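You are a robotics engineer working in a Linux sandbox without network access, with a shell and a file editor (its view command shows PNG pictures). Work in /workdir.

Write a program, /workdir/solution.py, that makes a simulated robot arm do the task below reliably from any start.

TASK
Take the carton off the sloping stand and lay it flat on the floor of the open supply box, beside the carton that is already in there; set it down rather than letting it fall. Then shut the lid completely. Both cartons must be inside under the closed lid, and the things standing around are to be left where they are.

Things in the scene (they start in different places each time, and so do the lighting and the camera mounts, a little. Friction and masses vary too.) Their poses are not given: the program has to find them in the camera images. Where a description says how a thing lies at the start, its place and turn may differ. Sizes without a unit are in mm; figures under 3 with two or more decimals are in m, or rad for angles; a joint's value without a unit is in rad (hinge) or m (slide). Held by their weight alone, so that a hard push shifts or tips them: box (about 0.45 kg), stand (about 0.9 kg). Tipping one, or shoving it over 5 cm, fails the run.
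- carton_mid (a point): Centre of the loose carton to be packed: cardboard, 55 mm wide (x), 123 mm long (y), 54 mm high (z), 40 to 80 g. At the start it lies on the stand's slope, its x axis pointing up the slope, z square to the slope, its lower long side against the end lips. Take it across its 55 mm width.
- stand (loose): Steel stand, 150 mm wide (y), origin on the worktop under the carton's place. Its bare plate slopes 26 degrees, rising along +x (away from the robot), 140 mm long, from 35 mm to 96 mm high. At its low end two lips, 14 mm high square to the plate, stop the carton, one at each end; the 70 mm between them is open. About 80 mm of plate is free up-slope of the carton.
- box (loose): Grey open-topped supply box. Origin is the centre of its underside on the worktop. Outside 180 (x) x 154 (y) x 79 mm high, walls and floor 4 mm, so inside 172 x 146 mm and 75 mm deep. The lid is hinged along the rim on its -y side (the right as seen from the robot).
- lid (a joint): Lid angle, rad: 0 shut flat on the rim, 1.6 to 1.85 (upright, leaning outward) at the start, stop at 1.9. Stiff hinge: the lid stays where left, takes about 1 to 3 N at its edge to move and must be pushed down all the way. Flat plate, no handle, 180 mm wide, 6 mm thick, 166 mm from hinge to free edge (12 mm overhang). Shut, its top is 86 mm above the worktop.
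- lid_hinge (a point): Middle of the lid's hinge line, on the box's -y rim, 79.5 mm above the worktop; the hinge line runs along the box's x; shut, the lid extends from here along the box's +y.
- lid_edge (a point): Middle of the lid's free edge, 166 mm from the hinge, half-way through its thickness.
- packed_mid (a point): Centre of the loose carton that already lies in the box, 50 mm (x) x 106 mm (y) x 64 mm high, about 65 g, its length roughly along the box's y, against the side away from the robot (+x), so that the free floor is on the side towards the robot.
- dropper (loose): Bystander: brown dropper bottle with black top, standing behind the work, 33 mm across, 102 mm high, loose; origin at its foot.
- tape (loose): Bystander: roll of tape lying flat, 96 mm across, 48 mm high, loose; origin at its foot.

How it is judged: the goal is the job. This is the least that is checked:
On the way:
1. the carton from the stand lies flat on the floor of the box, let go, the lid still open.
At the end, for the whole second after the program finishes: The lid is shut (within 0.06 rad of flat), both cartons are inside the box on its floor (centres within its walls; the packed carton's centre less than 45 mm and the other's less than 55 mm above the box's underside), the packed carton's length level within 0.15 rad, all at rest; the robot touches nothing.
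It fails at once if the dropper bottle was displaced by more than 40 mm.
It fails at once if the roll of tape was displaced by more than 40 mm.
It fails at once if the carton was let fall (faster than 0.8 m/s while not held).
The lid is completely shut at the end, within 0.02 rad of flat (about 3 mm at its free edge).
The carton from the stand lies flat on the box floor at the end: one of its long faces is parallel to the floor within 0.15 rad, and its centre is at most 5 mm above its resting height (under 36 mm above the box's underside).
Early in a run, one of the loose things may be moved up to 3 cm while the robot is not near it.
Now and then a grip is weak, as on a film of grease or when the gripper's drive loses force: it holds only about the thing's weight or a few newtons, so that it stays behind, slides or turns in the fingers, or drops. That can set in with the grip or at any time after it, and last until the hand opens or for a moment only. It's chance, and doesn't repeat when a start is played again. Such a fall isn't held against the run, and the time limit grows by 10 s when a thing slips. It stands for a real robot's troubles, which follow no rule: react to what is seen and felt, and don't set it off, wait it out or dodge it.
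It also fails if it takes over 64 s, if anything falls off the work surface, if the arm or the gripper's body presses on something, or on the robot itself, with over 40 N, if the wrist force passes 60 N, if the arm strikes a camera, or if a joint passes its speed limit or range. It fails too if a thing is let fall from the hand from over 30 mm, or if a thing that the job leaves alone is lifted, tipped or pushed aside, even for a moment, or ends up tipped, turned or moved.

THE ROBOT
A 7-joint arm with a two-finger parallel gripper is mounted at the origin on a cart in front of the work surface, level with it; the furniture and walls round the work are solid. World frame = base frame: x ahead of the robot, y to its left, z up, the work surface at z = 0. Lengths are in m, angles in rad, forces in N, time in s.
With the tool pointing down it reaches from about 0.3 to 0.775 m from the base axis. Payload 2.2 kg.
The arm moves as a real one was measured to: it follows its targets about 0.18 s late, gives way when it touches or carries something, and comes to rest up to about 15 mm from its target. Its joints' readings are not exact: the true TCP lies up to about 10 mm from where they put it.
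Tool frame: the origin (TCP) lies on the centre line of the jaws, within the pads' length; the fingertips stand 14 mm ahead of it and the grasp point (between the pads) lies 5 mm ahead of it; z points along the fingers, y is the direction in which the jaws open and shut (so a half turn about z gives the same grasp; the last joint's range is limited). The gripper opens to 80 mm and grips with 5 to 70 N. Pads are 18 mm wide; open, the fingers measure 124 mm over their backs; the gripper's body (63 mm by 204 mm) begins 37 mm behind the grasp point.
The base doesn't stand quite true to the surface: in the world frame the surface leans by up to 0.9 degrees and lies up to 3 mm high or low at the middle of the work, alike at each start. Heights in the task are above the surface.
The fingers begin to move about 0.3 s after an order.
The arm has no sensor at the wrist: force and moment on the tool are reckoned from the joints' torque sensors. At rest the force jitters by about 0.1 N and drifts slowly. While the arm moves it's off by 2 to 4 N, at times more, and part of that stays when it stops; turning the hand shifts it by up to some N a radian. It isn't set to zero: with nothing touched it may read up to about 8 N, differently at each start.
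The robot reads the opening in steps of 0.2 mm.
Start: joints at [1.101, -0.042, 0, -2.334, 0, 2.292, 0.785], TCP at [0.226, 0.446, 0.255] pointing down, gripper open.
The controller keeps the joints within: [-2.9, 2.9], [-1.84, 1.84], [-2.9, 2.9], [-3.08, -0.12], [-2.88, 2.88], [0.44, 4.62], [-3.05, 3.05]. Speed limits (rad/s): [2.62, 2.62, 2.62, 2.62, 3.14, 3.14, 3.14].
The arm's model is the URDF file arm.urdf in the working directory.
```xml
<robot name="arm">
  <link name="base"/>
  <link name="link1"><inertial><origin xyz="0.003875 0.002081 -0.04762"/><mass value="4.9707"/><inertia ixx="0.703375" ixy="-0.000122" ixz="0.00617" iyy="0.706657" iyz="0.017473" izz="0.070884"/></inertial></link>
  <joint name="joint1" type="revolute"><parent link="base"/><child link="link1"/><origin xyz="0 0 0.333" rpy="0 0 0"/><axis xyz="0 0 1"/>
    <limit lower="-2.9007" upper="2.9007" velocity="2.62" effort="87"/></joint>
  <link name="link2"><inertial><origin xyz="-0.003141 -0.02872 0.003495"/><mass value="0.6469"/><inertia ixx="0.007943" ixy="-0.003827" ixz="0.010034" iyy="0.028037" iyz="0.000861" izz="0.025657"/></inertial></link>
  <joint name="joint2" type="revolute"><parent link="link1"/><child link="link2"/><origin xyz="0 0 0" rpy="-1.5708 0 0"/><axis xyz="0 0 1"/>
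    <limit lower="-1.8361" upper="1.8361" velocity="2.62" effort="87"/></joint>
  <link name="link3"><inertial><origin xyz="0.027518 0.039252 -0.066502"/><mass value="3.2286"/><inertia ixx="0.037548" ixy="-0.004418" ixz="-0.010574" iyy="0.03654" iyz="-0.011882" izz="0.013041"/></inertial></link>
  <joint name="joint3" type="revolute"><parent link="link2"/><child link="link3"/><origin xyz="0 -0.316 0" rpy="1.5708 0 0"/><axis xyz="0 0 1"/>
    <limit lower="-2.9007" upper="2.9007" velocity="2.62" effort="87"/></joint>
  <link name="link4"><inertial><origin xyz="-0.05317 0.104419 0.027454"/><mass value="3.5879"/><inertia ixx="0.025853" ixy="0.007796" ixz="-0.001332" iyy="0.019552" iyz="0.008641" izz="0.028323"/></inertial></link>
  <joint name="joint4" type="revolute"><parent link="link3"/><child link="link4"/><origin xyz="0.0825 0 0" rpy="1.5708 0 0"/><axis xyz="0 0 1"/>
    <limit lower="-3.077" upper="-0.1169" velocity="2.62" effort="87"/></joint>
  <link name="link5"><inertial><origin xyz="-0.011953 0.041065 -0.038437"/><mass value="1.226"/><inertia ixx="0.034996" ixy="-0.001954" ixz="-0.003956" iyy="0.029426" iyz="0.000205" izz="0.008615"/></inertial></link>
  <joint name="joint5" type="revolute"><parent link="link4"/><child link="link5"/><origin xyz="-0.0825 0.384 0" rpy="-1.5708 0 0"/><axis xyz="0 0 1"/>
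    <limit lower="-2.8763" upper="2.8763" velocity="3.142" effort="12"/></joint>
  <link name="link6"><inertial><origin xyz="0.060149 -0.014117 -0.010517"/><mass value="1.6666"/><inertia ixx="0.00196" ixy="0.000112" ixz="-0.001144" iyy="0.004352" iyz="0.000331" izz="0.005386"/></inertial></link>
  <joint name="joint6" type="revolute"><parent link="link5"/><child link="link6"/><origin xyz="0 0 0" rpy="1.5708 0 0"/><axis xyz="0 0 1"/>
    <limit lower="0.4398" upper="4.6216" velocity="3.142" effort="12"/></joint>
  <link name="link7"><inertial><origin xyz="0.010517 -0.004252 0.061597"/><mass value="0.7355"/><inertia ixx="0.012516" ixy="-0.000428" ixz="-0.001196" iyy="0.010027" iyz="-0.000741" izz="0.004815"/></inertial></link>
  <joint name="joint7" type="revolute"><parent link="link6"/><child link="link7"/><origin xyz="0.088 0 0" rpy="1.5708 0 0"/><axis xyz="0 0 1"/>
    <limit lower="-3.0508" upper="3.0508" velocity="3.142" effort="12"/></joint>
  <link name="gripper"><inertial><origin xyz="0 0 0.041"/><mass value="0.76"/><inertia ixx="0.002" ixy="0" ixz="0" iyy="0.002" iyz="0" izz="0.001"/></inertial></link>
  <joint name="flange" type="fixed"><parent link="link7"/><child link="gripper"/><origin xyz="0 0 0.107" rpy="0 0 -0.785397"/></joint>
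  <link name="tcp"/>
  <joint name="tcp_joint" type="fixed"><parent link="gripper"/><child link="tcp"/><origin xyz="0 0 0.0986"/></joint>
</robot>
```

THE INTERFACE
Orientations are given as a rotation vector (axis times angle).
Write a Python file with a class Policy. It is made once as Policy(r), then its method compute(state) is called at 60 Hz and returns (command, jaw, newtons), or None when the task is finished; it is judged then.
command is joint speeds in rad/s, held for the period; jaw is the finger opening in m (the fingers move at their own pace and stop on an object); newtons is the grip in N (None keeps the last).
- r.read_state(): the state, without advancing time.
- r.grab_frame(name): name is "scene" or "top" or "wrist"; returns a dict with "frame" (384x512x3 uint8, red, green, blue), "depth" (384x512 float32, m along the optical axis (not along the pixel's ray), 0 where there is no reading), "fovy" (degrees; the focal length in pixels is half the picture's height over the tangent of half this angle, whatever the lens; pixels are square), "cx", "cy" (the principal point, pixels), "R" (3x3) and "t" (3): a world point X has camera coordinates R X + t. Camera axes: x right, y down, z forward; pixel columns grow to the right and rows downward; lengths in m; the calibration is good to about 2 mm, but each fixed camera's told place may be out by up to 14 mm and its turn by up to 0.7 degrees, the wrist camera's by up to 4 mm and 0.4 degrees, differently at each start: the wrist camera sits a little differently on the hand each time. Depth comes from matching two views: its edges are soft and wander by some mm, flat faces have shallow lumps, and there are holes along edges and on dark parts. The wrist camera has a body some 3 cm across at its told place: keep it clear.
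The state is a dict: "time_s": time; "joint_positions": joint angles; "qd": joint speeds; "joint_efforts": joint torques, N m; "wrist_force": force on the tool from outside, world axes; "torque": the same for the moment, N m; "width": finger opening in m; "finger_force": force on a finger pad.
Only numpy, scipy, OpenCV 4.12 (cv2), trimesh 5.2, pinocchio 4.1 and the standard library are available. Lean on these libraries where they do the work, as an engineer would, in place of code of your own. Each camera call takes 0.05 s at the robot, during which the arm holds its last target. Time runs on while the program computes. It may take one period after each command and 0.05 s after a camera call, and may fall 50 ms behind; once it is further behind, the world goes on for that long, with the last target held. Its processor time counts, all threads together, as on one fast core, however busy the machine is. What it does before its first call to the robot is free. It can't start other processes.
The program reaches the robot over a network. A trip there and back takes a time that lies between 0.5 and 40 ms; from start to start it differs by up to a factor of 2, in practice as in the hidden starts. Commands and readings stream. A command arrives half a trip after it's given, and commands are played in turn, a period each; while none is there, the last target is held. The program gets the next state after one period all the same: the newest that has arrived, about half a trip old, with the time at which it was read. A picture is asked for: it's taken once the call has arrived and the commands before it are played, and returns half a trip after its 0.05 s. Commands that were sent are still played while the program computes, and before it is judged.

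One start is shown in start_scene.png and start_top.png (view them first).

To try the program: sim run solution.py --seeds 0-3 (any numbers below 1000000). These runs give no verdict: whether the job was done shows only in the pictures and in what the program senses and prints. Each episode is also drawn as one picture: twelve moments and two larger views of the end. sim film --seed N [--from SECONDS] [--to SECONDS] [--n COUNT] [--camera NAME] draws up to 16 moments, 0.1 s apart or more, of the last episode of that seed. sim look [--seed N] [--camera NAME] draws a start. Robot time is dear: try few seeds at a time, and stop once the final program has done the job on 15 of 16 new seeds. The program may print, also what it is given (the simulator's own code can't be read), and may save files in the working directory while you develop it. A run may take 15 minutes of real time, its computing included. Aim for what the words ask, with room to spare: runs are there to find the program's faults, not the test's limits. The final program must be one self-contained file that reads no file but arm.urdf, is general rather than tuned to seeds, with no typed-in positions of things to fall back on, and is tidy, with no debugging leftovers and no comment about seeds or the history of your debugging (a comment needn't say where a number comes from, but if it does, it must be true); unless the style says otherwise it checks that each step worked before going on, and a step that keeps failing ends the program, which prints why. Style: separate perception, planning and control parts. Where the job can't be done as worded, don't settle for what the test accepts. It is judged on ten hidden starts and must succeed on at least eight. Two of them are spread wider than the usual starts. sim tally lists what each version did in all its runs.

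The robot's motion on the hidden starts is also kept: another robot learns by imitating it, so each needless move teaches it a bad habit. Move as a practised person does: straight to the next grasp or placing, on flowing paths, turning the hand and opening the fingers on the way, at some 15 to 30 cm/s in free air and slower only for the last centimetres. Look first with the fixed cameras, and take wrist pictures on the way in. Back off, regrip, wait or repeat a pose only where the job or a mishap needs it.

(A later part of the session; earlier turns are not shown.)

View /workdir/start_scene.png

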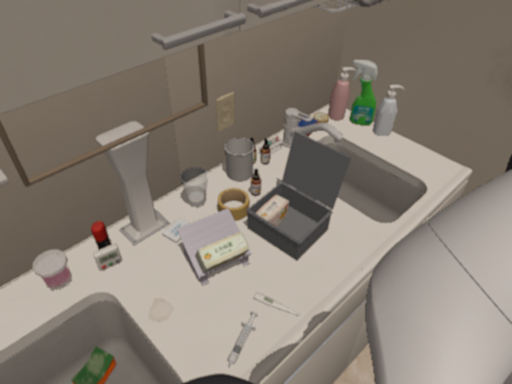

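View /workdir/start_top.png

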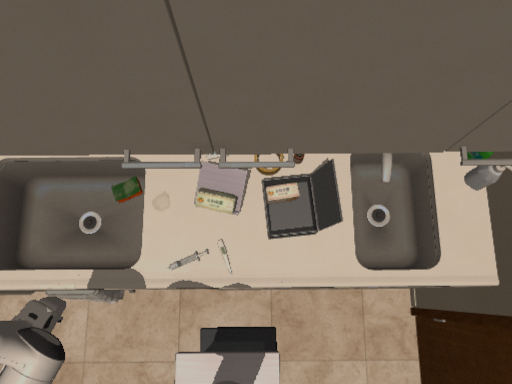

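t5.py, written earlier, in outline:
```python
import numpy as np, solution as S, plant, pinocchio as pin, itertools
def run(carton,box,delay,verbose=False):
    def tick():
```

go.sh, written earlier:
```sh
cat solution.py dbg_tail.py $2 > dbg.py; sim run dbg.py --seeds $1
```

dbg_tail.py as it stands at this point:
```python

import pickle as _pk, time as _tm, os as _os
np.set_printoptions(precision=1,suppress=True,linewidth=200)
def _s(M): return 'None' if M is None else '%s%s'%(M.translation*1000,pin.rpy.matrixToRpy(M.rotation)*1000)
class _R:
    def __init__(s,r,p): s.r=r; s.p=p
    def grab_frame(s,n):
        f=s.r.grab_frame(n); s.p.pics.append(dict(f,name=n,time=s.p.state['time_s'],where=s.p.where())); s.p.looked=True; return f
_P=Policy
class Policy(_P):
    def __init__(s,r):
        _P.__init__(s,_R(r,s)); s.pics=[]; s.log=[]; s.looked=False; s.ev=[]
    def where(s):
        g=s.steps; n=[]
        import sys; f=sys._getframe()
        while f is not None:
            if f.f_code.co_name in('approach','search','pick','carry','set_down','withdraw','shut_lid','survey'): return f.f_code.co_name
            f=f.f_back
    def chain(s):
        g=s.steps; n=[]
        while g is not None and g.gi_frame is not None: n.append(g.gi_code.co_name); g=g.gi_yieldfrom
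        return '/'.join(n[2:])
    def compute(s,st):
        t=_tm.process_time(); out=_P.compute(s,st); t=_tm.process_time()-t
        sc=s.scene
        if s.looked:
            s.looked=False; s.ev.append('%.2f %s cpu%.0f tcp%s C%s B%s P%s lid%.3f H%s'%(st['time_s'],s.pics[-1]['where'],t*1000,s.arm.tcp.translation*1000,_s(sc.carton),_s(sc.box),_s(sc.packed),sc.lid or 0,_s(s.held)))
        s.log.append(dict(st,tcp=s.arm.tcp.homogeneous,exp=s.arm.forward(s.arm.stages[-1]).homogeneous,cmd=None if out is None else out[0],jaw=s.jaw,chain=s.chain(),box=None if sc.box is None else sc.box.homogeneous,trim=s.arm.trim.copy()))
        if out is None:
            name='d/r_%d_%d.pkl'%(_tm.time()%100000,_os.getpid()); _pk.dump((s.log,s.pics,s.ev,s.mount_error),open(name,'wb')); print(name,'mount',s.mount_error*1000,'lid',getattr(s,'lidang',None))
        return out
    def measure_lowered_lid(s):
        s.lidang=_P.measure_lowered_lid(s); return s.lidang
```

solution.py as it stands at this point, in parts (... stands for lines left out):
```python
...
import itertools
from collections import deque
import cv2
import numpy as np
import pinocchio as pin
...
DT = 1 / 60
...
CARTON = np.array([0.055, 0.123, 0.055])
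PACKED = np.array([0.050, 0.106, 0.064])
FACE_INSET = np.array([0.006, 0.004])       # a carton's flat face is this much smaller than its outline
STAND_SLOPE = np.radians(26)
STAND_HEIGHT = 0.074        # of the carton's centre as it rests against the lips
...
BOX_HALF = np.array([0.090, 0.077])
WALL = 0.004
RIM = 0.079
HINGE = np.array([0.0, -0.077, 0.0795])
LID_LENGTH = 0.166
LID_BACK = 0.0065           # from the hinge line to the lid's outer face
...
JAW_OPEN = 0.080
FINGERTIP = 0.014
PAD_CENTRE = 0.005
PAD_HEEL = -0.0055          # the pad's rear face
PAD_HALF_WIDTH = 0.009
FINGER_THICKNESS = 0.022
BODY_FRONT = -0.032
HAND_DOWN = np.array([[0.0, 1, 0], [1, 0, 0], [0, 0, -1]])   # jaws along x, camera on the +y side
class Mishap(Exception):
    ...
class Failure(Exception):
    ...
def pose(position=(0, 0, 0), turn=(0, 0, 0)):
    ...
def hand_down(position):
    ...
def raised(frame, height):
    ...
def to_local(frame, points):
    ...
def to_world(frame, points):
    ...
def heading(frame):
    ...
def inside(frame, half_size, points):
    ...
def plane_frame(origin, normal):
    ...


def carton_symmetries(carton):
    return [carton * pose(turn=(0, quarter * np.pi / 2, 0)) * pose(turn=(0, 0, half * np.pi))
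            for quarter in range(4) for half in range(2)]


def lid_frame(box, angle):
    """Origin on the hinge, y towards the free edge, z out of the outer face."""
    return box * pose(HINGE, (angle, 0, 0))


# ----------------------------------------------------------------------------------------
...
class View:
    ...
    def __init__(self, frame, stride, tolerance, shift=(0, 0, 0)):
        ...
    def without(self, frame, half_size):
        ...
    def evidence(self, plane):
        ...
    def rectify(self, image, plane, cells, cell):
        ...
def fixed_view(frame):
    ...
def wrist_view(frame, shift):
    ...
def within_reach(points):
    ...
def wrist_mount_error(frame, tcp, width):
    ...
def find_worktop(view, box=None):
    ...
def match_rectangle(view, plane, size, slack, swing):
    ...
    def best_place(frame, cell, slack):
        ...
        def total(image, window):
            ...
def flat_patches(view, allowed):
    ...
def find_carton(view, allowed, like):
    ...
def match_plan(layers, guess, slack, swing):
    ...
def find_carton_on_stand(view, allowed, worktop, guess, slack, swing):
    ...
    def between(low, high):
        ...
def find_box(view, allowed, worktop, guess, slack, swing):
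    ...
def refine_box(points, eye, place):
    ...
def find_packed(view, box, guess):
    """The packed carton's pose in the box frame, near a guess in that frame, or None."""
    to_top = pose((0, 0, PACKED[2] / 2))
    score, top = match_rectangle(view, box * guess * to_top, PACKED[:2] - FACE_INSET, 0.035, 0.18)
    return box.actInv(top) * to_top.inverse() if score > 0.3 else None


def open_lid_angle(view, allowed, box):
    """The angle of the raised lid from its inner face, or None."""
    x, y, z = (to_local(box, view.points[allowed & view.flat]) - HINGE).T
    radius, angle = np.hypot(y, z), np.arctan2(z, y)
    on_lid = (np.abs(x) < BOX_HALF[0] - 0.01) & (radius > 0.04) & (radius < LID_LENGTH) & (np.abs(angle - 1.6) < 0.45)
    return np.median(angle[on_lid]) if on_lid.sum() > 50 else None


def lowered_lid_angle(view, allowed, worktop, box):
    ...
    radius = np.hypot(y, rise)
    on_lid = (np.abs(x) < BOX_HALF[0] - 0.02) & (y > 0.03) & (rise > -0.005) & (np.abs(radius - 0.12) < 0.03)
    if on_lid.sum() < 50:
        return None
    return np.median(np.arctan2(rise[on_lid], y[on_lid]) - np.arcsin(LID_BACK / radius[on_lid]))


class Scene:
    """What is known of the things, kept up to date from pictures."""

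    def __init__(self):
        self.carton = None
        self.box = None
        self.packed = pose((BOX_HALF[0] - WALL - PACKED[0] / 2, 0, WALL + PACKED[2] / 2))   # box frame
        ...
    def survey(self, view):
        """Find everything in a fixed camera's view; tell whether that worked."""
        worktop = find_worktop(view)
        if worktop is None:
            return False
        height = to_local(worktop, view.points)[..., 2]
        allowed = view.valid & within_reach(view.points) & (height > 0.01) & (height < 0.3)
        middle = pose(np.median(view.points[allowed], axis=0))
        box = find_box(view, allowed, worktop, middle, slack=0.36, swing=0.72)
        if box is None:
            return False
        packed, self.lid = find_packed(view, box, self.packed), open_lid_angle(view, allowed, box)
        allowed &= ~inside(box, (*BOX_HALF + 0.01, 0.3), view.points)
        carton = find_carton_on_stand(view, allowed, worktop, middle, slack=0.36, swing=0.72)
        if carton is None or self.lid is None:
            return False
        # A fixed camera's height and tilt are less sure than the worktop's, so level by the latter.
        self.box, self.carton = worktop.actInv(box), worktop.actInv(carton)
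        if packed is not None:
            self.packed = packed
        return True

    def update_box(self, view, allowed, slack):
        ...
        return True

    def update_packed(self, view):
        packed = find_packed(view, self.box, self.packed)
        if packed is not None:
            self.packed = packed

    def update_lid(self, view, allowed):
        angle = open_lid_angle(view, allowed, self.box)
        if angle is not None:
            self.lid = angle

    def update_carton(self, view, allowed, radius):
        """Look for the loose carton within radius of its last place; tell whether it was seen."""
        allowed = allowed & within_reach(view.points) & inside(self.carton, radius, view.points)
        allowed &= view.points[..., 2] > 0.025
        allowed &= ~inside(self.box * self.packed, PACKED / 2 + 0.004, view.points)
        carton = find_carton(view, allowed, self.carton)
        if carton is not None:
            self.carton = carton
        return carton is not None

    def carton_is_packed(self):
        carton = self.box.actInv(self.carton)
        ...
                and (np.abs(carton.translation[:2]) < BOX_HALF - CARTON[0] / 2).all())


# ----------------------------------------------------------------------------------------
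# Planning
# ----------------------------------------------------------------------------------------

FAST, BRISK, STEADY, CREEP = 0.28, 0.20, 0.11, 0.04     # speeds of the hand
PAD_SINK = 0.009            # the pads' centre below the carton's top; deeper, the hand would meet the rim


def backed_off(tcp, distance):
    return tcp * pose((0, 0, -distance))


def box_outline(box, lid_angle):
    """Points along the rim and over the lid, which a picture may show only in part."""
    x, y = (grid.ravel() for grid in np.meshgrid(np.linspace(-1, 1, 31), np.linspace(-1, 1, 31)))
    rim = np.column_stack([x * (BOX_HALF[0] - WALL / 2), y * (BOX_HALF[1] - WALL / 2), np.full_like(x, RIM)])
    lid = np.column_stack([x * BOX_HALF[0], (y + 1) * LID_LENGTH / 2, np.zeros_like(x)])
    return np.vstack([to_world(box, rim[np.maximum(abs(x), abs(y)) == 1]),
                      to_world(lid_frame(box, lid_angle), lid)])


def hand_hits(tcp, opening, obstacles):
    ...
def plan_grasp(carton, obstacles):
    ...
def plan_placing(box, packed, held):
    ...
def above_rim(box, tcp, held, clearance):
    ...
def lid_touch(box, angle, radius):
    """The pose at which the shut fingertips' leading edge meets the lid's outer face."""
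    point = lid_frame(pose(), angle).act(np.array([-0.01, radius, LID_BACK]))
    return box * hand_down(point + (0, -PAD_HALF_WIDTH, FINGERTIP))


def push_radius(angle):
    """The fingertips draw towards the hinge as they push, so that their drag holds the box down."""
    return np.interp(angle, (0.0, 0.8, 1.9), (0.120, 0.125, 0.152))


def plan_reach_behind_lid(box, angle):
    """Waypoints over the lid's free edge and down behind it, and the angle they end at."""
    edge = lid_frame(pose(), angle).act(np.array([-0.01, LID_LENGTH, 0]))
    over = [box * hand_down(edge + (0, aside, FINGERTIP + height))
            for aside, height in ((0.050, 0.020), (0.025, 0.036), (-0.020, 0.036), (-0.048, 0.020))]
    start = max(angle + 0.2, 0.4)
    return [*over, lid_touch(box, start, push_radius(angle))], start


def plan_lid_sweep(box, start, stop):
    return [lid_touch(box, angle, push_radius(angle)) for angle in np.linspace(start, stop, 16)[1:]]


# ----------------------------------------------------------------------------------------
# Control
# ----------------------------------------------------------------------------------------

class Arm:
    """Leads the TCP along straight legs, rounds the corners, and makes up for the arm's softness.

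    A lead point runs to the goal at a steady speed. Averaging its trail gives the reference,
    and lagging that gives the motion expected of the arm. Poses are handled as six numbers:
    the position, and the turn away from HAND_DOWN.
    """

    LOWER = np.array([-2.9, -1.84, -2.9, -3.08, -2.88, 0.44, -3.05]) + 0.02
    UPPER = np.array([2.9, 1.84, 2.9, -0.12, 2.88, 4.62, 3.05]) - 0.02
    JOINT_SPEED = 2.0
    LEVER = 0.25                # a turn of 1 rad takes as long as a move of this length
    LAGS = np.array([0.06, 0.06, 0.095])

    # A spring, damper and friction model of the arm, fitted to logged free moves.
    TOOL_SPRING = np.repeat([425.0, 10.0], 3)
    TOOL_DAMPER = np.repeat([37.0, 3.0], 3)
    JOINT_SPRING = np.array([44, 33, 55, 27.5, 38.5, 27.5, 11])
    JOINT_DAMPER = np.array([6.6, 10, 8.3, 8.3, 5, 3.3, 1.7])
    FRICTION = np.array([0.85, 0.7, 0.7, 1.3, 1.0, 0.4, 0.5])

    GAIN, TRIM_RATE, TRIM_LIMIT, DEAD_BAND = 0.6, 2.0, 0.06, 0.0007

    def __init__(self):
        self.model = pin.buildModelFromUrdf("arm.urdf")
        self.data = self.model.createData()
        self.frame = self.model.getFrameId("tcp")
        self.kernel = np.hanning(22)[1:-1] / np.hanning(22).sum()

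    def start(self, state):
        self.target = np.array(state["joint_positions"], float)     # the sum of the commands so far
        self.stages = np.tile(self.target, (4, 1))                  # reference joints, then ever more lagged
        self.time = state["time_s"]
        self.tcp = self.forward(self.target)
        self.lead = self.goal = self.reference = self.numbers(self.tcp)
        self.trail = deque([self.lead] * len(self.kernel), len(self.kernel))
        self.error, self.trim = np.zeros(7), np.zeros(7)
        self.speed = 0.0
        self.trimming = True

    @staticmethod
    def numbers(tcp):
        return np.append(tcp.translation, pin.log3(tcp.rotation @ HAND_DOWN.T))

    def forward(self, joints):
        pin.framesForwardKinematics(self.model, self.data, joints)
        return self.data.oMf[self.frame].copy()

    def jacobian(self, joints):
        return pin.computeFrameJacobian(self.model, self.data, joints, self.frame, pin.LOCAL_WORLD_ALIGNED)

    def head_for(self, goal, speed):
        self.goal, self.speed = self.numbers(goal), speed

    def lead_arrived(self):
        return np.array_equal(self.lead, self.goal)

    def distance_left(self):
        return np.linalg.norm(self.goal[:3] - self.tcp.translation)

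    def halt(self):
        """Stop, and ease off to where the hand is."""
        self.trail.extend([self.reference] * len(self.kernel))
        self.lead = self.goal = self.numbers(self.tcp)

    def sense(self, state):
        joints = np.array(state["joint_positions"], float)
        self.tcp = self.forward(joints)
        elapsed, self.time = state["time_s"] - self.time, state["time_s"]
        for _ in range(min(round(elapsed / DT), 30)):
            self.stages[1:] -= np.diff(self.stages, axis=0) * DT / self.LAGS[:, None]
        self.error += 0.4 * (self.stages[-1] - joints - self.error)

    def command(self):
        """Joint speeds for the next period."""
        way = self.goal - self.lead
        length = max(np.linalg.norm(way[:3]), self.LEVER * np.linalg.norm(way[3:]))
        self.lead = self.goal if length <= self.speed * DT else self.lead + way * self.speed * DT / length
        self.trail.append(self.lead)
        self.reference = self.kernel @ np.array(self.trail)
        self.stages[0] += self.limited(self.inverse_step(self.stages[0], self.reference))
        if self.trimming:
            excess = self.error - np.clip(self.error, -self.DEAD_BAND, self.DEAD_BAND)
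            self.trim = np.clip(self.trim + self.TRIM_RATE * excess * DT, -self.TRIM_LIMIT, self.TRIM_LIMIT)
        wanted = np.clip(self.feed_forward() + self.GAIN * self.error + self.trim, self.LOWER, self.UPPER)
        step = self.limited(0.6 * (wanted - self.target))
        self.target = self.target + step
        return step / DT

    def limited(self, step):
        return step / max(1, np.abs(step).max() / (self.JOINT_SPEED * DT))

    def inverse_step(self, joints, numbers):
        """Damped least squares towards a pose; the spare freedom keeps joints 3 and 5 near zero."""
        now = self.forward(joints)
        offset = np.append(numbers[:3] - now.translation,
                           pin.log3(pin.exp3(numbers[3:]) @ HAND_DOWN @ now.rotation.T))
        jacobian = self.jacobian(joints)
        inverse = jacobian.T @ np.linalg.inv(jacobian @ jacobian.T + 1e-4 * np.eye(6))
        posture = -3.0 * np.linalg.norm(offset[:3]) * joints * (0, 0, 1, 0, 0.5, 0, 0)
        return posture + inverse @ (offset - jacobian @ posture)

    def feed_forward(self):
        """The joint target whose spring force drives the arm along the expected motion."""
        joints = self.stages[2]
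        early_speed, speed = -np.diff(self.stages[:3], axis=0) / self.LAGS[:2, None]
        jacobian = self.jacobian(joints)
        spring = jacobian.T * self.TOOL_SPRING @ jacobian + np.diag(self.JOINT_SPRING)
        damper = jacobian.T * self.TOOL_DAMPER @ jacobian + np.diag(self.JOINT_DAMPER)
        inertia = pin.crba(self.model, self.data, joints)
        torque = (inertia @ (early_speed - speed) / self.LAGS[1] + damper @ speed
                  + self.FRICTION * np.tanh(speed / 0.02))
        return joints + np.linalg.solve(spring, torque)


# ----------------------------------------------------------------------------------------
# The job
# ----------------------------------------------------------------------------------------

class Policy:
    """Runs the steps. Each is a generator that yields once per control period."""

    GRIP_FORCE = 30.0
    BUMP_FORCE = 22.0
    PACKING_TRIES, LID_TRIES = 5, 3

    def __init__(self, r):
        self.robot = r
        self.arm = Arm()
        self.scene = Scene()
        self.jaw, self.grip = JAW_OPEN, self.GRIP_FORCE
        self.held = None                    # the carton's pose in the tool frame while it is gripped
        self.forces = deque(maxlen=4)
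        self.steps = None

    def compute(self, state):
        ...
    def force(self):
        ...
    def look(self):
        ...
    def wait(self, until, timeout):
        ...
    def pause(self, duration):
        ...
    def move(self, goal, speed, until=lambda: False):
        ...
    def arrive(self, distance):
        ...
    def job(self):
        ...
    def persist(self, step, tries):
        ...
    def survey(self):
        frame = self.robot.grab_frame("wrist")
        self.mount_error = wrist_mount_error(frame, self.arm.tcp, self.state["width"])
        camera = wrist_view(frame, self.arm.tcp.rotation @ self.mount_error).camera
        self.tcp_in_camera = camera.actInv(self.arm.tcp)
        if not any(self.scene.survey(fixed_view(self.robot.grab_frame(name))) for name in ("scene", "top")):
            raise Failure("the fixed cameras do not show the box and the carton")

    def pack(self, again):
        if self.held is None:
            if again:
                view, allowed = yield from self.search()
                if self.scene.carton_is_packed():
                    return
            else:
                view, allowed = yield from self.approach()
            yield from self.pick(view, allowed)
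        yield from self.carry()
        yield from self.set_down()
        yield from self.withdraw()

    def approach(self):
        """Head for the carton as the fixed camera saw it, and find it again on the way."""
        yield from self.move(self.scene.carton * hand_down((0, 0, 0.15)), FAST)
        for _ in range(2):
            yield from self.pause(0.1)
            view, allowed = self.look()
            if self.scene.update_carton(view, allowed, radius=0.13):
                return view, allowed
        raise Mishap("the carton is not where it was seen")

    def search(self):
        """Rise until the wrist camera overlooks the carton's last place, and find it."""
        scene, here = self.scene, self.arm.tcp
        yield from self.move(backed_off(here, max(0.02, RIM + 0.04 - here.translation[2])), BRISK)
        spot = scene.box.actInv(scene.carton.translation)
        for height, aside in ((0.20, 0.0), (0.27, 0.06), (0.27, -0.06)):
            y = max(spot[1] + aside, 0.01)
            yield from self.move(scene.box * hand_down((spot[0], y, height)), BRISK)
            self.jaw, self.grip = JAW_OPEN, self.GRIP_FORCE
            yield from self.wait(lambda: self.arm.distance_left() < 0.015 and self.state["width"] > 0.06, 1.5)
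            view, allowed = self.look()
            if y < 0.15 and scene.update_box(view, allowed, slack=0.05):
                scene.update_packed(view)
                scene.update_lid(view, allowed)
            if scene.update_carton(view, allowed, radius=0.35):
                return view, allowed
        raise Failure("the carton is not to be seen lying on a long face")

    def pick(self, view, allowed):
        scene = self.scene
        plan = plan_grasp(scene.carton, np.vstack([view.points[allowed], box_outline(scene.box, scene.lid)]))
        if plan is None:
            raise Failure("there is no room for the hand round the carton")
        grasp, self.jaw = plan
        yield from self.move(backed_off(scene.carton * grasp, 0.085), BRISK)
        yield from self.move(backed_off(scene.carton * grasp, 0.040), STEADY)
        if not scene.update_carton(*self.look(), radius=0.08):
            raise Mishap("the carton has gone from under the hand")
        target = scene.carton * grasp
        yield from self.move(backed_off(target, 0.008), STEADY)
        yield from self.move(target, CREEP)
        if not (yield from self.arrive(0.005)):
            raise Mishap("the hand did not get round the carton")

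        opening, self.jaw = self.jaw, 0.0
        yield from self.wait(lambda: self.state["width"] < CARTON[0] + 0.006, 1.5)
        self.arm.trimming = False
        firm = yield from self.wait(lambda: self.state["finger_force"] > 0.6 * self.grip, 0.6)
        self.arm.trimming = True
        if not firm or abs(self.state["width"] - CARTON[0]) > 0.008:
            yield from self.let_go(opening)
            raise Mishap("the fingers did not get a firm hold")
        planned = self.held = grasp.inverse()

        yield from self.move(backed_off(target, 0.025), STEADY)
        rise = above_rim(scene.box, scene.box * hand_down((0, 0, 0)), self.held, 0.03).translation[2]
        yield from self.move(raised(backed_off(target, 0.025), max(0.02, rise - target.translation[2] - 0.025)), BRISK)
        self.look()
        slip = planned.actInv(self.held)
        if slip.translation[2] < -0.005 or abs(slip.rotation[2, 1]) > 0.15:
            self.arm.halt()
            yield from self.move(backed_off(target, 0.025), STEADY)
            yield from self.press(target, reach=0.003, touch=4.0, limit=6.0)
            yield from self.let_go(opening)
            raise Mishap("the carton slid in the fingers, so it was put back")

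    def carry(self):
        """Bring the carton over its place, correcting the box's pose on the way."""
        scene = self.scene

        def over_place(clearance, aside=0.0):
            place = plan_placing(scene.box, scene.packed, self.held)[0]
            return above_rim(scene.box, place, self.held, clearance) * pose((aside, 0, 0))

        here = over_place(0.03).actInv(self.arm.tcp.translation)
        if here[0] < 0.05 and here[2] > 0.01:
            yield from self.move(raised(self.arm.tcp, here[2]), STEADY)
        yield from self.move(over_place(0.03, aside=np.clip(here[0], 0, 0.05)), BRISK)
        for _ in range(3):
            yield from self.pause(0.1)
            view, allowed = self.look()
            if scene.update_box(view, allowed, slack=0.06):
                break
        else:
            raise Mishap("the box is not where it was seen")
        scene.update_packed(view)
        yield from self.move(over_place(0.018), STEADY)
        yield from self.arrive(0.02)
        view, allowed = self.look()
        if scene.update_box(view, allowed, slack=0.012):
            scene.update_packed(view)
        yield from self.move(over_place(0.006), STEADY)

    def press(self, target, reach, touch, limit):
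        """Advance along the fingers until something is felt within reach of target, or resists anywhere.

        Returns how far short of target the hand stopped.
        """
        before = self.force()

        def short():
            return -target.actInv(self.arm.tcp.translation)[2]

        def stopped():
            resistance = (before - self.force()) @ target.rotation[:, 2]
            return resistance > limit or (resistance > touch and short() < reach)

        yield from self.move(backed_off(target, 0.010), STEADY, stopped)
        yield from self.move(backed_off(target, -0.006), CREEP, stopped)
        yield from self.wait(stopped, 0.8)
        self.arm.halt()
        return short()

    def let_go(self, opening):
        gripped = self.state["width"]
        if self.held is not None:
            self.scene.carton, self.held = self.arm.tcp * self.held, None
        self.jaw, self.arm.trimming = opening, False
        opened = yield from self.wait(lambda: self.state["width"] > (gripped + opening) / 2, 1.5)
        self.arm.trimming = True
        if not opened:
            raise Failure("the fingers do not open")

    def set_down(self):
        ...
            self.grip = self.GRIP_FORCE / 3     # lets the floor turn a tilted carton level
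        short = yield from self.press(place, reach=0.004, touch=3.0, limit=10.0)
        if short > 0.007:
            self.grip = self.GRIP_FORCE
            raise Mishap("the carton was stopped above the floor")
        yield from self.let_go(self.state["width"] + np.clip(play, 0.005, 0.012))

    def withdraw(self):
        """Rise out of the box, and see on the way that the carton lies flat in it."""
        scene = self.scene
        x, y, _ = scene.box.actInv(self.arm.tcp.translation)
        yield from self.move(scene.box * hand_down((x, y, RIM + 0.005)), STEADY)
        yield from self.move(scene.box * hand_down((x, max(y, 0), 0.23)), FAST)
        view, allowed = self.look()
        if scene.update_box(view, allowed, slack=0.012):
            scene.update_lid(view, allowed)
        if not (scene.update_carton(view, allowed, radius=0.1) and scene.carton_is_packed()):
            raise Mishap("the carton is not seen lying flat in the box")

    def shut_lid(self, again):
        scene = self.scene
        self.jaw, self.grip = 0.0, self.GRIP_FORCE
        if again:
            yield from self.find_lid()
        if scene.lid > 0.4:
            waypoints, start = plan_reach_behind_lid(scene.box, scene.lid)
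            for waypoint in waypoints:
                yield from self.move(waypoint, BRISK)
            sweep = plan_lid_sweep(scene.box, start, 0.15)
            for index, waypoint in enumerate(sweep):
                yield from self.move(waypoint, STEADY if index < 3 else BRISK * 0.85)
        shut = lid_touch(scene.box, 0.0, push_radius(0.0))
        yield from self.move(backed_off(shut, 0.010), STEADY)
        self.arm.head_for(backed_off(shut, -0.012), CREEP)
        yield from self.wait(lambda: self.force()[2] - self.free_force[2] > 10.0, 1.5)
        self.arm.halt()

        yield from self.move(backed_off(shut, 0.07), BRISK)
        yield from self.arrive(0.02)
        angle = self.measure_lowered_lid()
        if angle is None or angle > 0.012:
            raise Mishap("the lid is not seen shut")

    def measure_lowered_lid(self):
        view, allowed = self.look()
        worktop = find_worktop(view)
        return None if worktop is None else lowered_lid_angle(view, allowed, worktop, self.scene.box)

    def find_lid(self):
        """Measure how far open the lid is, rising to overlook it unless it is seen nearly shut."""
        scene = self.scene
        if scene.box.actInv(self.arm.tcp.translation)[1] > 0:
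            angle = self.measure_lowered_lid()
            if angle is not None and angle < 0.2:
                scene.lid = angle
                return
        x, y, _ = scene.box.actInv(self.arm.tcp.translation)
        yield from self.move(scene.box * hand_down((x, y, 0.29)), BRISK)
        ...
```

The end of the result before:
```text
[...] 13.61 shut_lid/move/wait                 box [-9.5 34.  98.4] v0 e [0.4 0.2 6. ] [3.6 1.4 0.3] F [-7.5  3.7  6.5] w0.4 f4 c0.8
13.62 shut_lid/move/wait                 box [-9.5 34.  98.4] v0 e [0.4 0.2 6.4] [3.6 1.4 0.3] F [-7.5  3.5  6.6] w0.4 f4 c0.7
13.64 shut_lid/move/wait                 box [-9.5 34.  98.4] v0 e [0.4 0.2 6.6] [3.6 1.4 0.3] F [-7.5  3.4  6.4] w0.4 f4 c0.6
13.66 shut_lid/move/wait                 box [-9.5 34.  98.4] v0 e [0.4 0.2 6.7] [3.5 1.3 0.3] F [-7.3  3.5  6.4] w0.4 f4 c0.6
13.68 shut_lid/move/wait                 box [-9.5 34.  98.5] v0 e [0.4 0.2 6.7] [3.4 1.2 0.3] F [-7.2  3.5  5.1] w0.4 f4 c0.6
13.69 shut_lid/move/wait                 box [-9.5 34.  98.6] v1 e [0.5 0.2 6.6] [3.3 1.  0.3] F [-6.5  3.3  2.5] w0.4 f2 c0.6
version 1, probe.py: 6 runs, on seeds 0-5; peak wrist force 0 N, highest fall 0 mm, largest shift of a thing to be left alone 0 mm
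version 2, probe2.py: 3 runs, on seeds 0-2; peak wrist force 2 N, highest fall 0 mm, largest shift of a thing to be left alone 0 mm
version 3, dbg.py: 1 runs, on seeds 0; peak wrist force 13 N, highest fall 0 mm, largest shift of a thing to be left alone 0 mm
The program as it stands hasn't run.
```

```bash
cd /workdir; cat > t6.py <<'E'
import pickle,glob,sys,numpy as np, solution as S, pinocchio as pin, cv2
log,pics,ev,me=pickle.load(open(sys.argv[1],'rb'))
v=S.wrist_view(pics[-1],log[-1]['tcp'][:3,:3]@me); w=S.find_worktop(v); B=pin.SE3(log[-1]['box'])
Q=S.to_local(B,v.points[v.flat]); h=S.to_local(w,v.points[v.flat])[:,2]
for y in np.arange(.09,-.05,-.01):
    print('%.0f'%(y*1000),' '.join('%5.1f'%(np.median(h[m])*1000) if (m:=(abs(Q[:,0]-x)<.008)&(abs(Q[:,1]-y)<.005)).any() else '     ' for x in np.arange(-.08,.081,.02)))
E
python t6.py $(ls -t d/r_*|head -1)
cat > t7.py <<'E'
import t5,numpy as np,solution as S,itertools,inspect,textwrap
C=t5.C
cases=[(C(.64,.11,-.25),S.pose((.49,-.22,0),(0,0,.11)),2),(C(.6,.03,.2),S.pose((.6,-.23,0),(0,0,-.05)),3),(C(.68,.18,-.4),S.pose((.45,-.25,0),(0,0,-.35)),4),(C(.68,0,.4),S.pose((.65,-.25,0),(0,0,.35)),1)]
src=textwrap.dedent(inspect.getsource(S.Arm.feed_forward)); x0=t5.x.copy()
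for ex in ('speed / 0.02','speed / 0.008','(speed+2*self.error) / 0.02','(speed+1*self.error) / 0.01','(speed+4*self.error) / 0.02'):
    ns={}; exec(src.replace('speed / 0.02',ex),S.__dict__,ns); S.Arm.feed_forward=ns['feed_forward']
    for k in (.75,1,1.4):
        t5.x[8:]=x0[8:]+np.log(k); print(ex,k,np.array([t5.run(*c) for c in cases]).max(0))
E
OMP_NUM_THREADS=1 OPENBLAS_NUM_THREADS=1 python t7.py
```

```text
90   0.0  -0.2  -0.2  -0.2  -0.2  -0.1   0.2  -0.2  -0.0
80  85.7  85.7  85.7  85.6  85.7  85.7  85.7  85.8  85.8
70  85.6  85.7  85.7  85.7  85.7  85.8  85.8  85.9  85.8
60  85.8  85.7  85.8  85.7  85.7  85.7  85.7  85.8  85.7
50  85.7  87.0  87.3  87.1  87.2  87.1  87.2  87.3  85.8
40  85.7  87.2  87.1 152.8 152.4  87.2  87.3  87.2  85.7
30  85.6  87.1  87.2 156.6  87.4  87.3  87.2  87.2  85.8
20  85.6  87.2  87.2  87.2  87.3  87.2  87.3  87.0  85.8
10  85.6  86.8  87.4  87.3  87.3  87.5  87.2  87.2  85.9
0  85.8  87.0  87.1              87.2  87.1  87.3  85.6
-10  85.8  87.0  87.3              87.2  87.2  87.3  85.7
-20  85.6  87.0                          87.4  87.1  85.8
-30  85.7  86.8                          87.3  87.1  85.9
-40  85.6                                      87.2  85.8
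-50  85.6                                      86.9  85.8
speed / 0.02 0.75 [2.4 4.  1.7 2.  7.4 9. ]
speed / 0.02 1 [2.5 3.6 1.7 2.  8.3 9.1]
speed / 0.02 1.4 [ 2.6 13.4  2.4  2.   9.8  9.1]
speed / 0.008 0.75 [2.6 2.5 1.7 2.  7.4 9. ]
speed / 0.008 1 [2.7 2.9 1.7 2.  8.3 9.1]
speed / 0.008 1.4 [ 2.8 10.9  2.4  2.   9.7  9.1]
(speed+2*self.error) / 0.02 0.75 [2.2 2.7 1.9 2.  7.4 9. ]
(speed+2*self.error) / 0.02 1 [2.3 3.1 1.8 2.  8.3 9.1]
(speed+2*self.error) / 0.02 1.4 [ 2.4 10.8  2.2  2.   9.8  9.1]
(speed+1*self.error) / 0.01 0.75 [2.5 2.6 1.8 2.  7.4 9. ]
(speed+1*self.error) / 0.01 1 [2.6 3.1 1.7 2.  8.3 9.1]
(speed+1*self.error) / 0.01 1.4 [2.7 9.7 2.4 2.  9.7 9.1]
(speed+4*self.error) / 0.02 0.75 [1.9 2.6 2.2 2.  7.5 9. ]
(speed+4*self.error) / 0.02 1 [2.  3.1 2.1 2.  8.3 9.1]
(speed+4*self.error) / 0.02 1.4 [2.2 6.2 2.1 2.  9.8 9.1]
```

```bash
cd /workdir; python - <<'E'
s=open('solution.py').read()
def rep(a,b,n=1):
    global s
    assert s.count(a)>=1,a
    s=s.replace(a,b)
def between(a,b,new):
    global s
    i=s.index(a); j=s.index(b,i) if b else len(s); s=s[:i]+new+s[j:]
rep("self.FRICTION * np.tanh(speed / 0.02))","self.FRICTION * np.tanh((speed + 3 * self.error) / 0.015))")
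rep("0.28, 0.20, 0.11, 0.04 ","0.28, 0.20, 0.12, 0.03 ")
rep("PAD_SINK = 0.009  ","PAD_SINK = 0.0105 ")
between('def open_lid_angle','class Scene','''def lid_angle(view, allowed, box):
    """The lid's angle from whichever of its faces shows, or None."""
    chosen = allowed & view.flat
    x, y, z = (to_local(box, view.points[chosen]) - HINGE).T
    normals = view.normals[chosen] @ box.rotation
    radius, angle = np.hypot(y, z), np.arctan2(z, y)
    outward = normals[:, 2] * np.cos(angle) - normals[:, 1] * np.sin(angle)
    on_lid = ((np.abs(x) < BOX_HALF[0]) & (radius > 0.05) & (radius < LID_LENGTH)
              & (angle > 0) & (angle < 2.1) & (np.abs(outward) > 0.9))
    if on_lid.sum() < 50:
        return None
    angle, radius, outward = angle[on_lid], radius[on_lid], outward[on_lid]
    if np.median(outward) < 0:
        return np.median(angle)
    return np.percentile(angle - np.arcsin(LID_BACK / radius), 10)      # below the raised label


''')
rep("open_lid_angle(view, allowed, box)","lid_angle(view, allowed, box)")
between('    def update_lid','    def update_carton','''    def update_lid(self, view, allowed):
        """Measure the lid against the worktop in the same view; tell whether both were seen."""
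        worktop = find_worktop(view, self.box)
        if worktop is None:
            return False
        box = worktop.actInv(self.box)
        angle = lid_angle(view, allowed, worktop * pose((*box.translation[:2], 0), (0, 0, heading(box))))
        if angle is not None:
            self.lid = angle
        return angle is not None

''')
between('def plan_reach_behind_lid','def plan_lid_sweep','''def plan_reach_behind_lid(box, angle):
    """Waypoints over the lid's free edge and down behind it, and the lid angle they end at."""
    edge = lid_frame(pose(), angle).act(np.array([LID_PUSH_X, LID_LENGTH, 0]))
    over = [box * hand_down(edge + (0, aside, FINGERTIP + height))
            for aside, height in ((0.045, 0.018), (0.020, 0.030), (-0.020, 0.030), (-0.040, 0.014))]
    start = angle + 0.15
    return [*over, lid_touch(box, start, push_radius(angle))], start


''')
rep("np.array([-0.01, radius, LID_BACK])","np.array([LID_PUSH_X, radius, LID_BACK])")
rep("\n\ndef backed_off(","LID_PUSH_X = -0.01          # along the hinge, from its middle\n\n\ndef backed_off(")
rep('''def box_outline(''','''def plan_approach(start, carton):
    """Waypoints that curve from start into the line of the grasp, ending where the carton is in view."""
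    over = carton * hand_down((0, 0, CARTON[2] / 2))
    back = over.actInv(start.translation) * (1, 1, 0)
    back /= np.linalg.norm(back)
    return [backed_off(over, height) * pose(aside * back) for height, aside in ((0.145, 0.07), (0.115, 0.02))]


def box_outline(''')
rep("def box_outline(box, lid_angle)","def box_outline(box, angle)");rep("lid_frame(box, lid_angle)","lid_frame(box, angle)")
between('    def pack(self','    def press(self','''    def pack(self, again):
        if self.held is not None:
            yield from self.lift(self.arm.tcp)
        else:
            view, allowed = yield from (self.search() if again else self.approach())
            if self.scene.carton_is_packed():
                return
            yield from self.pick(view, allowed)
            yield from self.lift(self.grasp)
            yield from self.check_hold()
        yield from self.carry()
        yield from self.set_down()
        yield from self.withdraw()

    def approach(self):
        """Head for the carton as the fixed camera saw it, and find it again on the way."""
        scene = self.scene
        surveyed = scene.carton.translation.copy()
        for waypoint in plan_approach(self.arm.tcp, scene.carton):
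            yield from self.move(waypoint, FAST)
        for _ in range(3):
            view, allowed = self.look()
            if scene.update_carton(view, allowed, radius=0.13):
                # The fixed camera's error at the carton is largely its error at the box too.
                error = np.clip((scene.carton.translation - surveyed) * (0.7, 0.5, 1), -0.015, 0.015)
                scene.box = pose(error) * scene.box
                return view, allowed
            yield from self.pause(0.2)
        raise Mishap("the carton is not where it was seen")

    def search(self):
        """Rise until the wrist camera overlooks the carton's last place, and find it."""
        scene, here = self.scene, self.arm.tcp
        yield from self.move(backed_off(here, max(0.02, RIM + 0.05 - here.translation[2])), BRISK)
        for viewpoint in plan_search(scene.box, scene.carton, self.grasp):
            yield from self.move(viewpoint, BRISK, until=lambda: self.arm.tcp.translation[2] > RIM + 0.03)
            self.jaw, self.grip = JAW_OPEN, self.GRIP_FORCE
            yield from self.wait(lambda: self.arm.distance_left() < 0.02 and self.state["width"] > 0.06, 3.0)
            view, allowed = self.look()
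            over_box = inside(scene.box, (0.15, 0.15, 0.4), viewpoint.translation)
            if over_box and scene.update_box(view, allowed, slack=0.05):
                scene.update_packed(view)
                scene.update_lid(view, allowed)
            if scene.update_carton(view, allowed, radius=0.35):
                return view, allowed
        raise Failure("the carton is not to be seen lying on a long face")

    def pick(self, view, allowed):
        scene = self.scene
        plan = plan_grasp(scene.carton, np.vstack([view.points[allowed], box_outline(scene.box, scene.lid)]))
        if plan is None:
            raise Failure("there is no room for the hand round the carton")
        grasp, self.opening = plan
        self.jaw = self.opening
        yield from self.move(backed_off(scene.carton * grasp, 0.080), BRISK)
        yield from self.move(backed_off(scene.carton * grasp, 0.035), STEADY)
        if not scene.update_carton(*self.look(), radius=0.08):
            raise Mishap("the carton has gone from under the hand")
        self.grasp = scene.carton * grasp
        yield from self.move(backed_off(self.grasp, 0.004), STEADY)
        yield from self.move(self.grasp, CREEP)

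        self.jaw = 0.0
        yield from self.wait(lambda: self.state["width"] < CARTON[0] + 0.006, 1.5)
        self.arm.trimming = False
        firm = yield from self.wait(lambda: self.state["finger_force"] > 0.6 * self.grip, 0.6)
        self.arm.trimming = True
        if not firm or abs(self.state["width"] - CARTON[0]) > 0.008 or self.arm.distance_left() > 0.008:
            yield from self.let_go(self.opening)
            raise Mishap("the fingers did not get a firm hold")
        self.held = self.arm.tcp.actInv(scene.carton)

    def over_place(self, clearance, aside=0.0):
        place = plan_placing(self.scene.box, self.scene.packed, self.held)[0]
        return above_rim(self.scene.box, place, self.held, clearance) * pose((aside, 0, 0))

    def gate(self):
        """Where the carry ends until the box has been seen from near: short of it, away from the lid."""
        aside = self.over_place(0.0).actInv(self.arm.tcp.translation)[0]
        return self.over_place(self.CARRY_CLEARANCE, np.clip(aside, 0, 0.045))

    def lift(self, start):
        """Draw the carton clear of what it rests against, then up to the height for carrying."""
        clear = backed_off(start, 0.02)
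        yield from self.move(clear, STEADY)
        yield from self.move(raised(clear, max(0, self.gate().translation[2] - clear.translation[2])), BRISK)

    def check_hold(self):
        """Set off, and put the carton back if it is seen to have slid in the fingers."""
        gripped = self.held
        self.arm.head_for(self.gate(), BRISK)
        yield from self.wait(lambda: self.arm.tcp.translation[2] > self.grasp.translation[2] + 0.025, 1.0)
        self.look()
        slip = gripped.actInv(self.held)
        if slip.translation[2] < -0.005 or abs(slip.rotation[2, 1]) > 0.15:
            self.arm.halt()
            yield from self.move(backed_off(self.grasp, 0.03), STEADY)
            yield from self.press(self.grasp, reach=0.02, touch=4.0, limit=6.0)
            yield from self.let_go(self.opening)
            raise Mishap("the carton slid in the fingers, so it was put back")

    def carry(self):
        """Bring the carton over its place, correcting the box's pose on the way."""
        scene = self.scene
        yield from self.move(self.gate(), BRISK)
        for _ in range(3):
            view, allowed = self.look()
            if scene.update_box(view, allowed, slack=0.06):
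                break
            yield from self.pause(0.2)
        else:
            raise Mishap("the box is not where it was seen")
        scene.update_packed(view)
        yield from self.move(self.over_place(0.024, aside=0.008), BRISK * 0.8)
        yield from self.move(self.over_place(0.008), STEADY)
        yield from self.arrive(0.03)
        view, allowed = self.look()
        if scene.update_box(view, allowed, slack=0.02):
            scene.update_packed(view)
        mouth = self.over_place(0.003)
        yield from self.move(mouth, STEADY)
        if not (yield from self.wait(lambda: np.hypot(*mouth.actInv(self.arm.tcp.translation)[:2]) < 0.012, 1.5)):
            raise Mishap("the carton did not come over its place")

''')
rep('''def box_outline(''','''def plan_search(box, carton, grasp):
    """Poses from which the wrist camera overlooks where the carton was, all clear of the lid."""
    x, y, _ = box.actInv(carton.translation)
    views = [box * hand_down((x, max(y + aside, 0.01), height))
             for height, aside in ((0.20, 0.0), (0.27, 0.07), (0.27, -0.07))]
    if grasp is not None and np.linalg.norm((carton.translation - grasp.translation)[:2]) < 0.06:
        views.insert(0, backed_off(grasp, 0.10))
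    return views


def box_outline(''')
rep("    BUMP_FORCE = 22.0\n","    BUMP_FORCE = 22.0\n    CARRY_CLEARANCE = 0.03                  # of the carton over the rim\n")
rep("        self.forces = deque","        self.grasp, self.opening = None, JAW_OPEN       # the hand's pose and opening for the latest grasp\n        self.forces = deque")
rep("backed_off(target, 0.010), STEADY, stopped","backed_off(target, 0.009), STEADY, stopped")
rep('self.state["width"] > (gripped + opening) / 2','self.state["width"] > gripped + 0.002')
between('    def withdraw',None,'''    def withdraw(self):
        """Rise out of the box, and see on the way that the carton lies flat in it."""
        scene = self.scene
        x, y, _ = scene.box.actInv(self.arm.tcp.translation)
        yield from self.move(scene.box * hand_down((x, y, RIM)), STEADY)
        yield from self.move(scene.box * hand_down((x, max(y, 0), 0.23)), FAST)
        view, allowed = self.look()
        scene.update_box(view, allowed, slack=0.02)
        scene.update_lid(view, allowed)
        if not (scene.update_carton(view, allowed, radius=0.1) and scene.carton_is_packed()):
            raise Mishap("the carton is not seen lying flat in the box")

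    def shut_lid(self, again):
        scene = self.scene
        self.jaw, self.grip = 0.0, self.GRIP_FORCE
        if again and scene.lid > 0.3:
            yield from self.overlook_lid()
        if scene.lid > 0.3:
            waypoints, start = plan_reach_behind_lid(scene.box, scene.lid)
            for waypoint in waypoints:
                yield from self.move(waypoint, BRISK)
            for index, waypoint in enumerate(plan_lid_sweep(scene.box, start, 0.15)):
                yield from self.move(waypoint, STEADY if index < 3 else BRISK * 0.85)
        shut = lid_touch(scene.box, 0.0, push_radius(0.0))
        yield from self.move(backed_off(shut, 0.006), STEADY)
        self.arm.head_for(backed_off(shut, -0.012), CREEP)
        yield from self.wait(lambda: self.force()[2] - self.free_force[2] > 10.0, 1.5)
        self.arm.halt()

        yield from self.move(backed_off(shut, 0.07), BRISK)
        yield from self.arrive(0.015)
        if not scene.update_lid(*self.look()) or scene.lid > 0.01:
            raise Mishap("the lid is not seen shut")

    def overlook_lid(self):
        """Rise above the lid's sweep and measure where box and lid have got to."""
        scene = self.scene
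        x, y, _ = scene.box.actInv(self.arm.tcp.translation)
        for waypoint in ((x, y, 0.29), (x, 0.0, 0.29)):
            yield from self.move(scene.box * hand_down(waypoint), BRISK)
            yield from self.arrive(0.02)
        view, allowed = self.look()
        scene.update_box(view, allowed, slack=0.04)
        if not scene.update_lid(view, allowed):
            raise Mishap("the lid is not to be seen")
''')
open('solution.py','w').write(s)
t=open('dbg_tail.py').read()
t=t[:t.index('    def measure_lowered')].replace("getattr(s,'lidang',None)","sc.lid").replace("'approach',","'check_hold','overlook_lid','approach',")
open('dbg_tail.py','w').write(t)
E
bash go.sh 1-6
```

```text
seed 1: ran (14.16 s)
  peaks (forces smoothed over 0.04 s; joint_speed as a share of its limit): {'wrist_N': 12.63, 'joint_speed': 0.66}
  printed:
    d/r_18679_1454.pkl mount [0.9 2.9 0.3] lid -0.004807349458528292
seed 2: ran (14.39 s)
  peaks (forces smoothed over 0.04 s; joint_speed as a share of its limit): {'wrist_N': 9.62, 'joint_speed': 0.25}
  printed:
    d/r_18682_1451.pkl mount [ 2.4 -0.1 -0.6] lid -0.007320414816433733
seed 3: ran (14.35 s, 0.07 s of it while the program computed)
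  peaks (forces smoothed over 0.04 s; joint_speed as a share of its limit): {'wrist_N': 13.84, 'joint_speed': 0.35}
  printed:
    d/r_18678_1456.pkl mount [-0.9 -0.   1.3] lid -0.005874040652131125
seed 4: ran (14.37 s)
  peaks (forces smoothed over 0.04 s; joint_speed as a share of its limit): {'wrist_N': 12.73, 'joint_speed': 0.58}
  printed:
    d/r_18682_1452.pkl mount [-1.2  0.2 -3.6] lid -0.004481074769942129
seed 5: ran (14.88 s)
  peaks (forces smoothed over 0.04 s; joint_speed as a share of its limit): {'wrist_N': 12.27, 'joint_speed': 0.33}
  printed:
    d/r_18704_1483.pkl mount [-3.5 -0.7 -1.9] lid -0.007887541997703907
seed 6: ran (13.67 s)
  peaks (forces smoothed over 0.04 s; joint_speed as a share of its limit): {'wrist_N': 8.9, 'joint_speed': 0.56}
  printed:
    d/r_18704_1486.pkl mount [-0.5 -1.1  2.3] lid -0.004717449687475664
seed 1 drawn, picture: /workdir/pics/film_16_1.png
seed 2 drawn, picture: /workdir/pics/film_16_2.png
seed 3 drawn, picture: /workdir/pics/film_16_3.png
seed 4 drawn, picture: /workdir/pics/film_16_4.png
seed 5 drawn, picture: /workdir/pics/film_16_5.png
seed 6 drawn, picture: /workdir/pics/film_16_6.png
6 run
```

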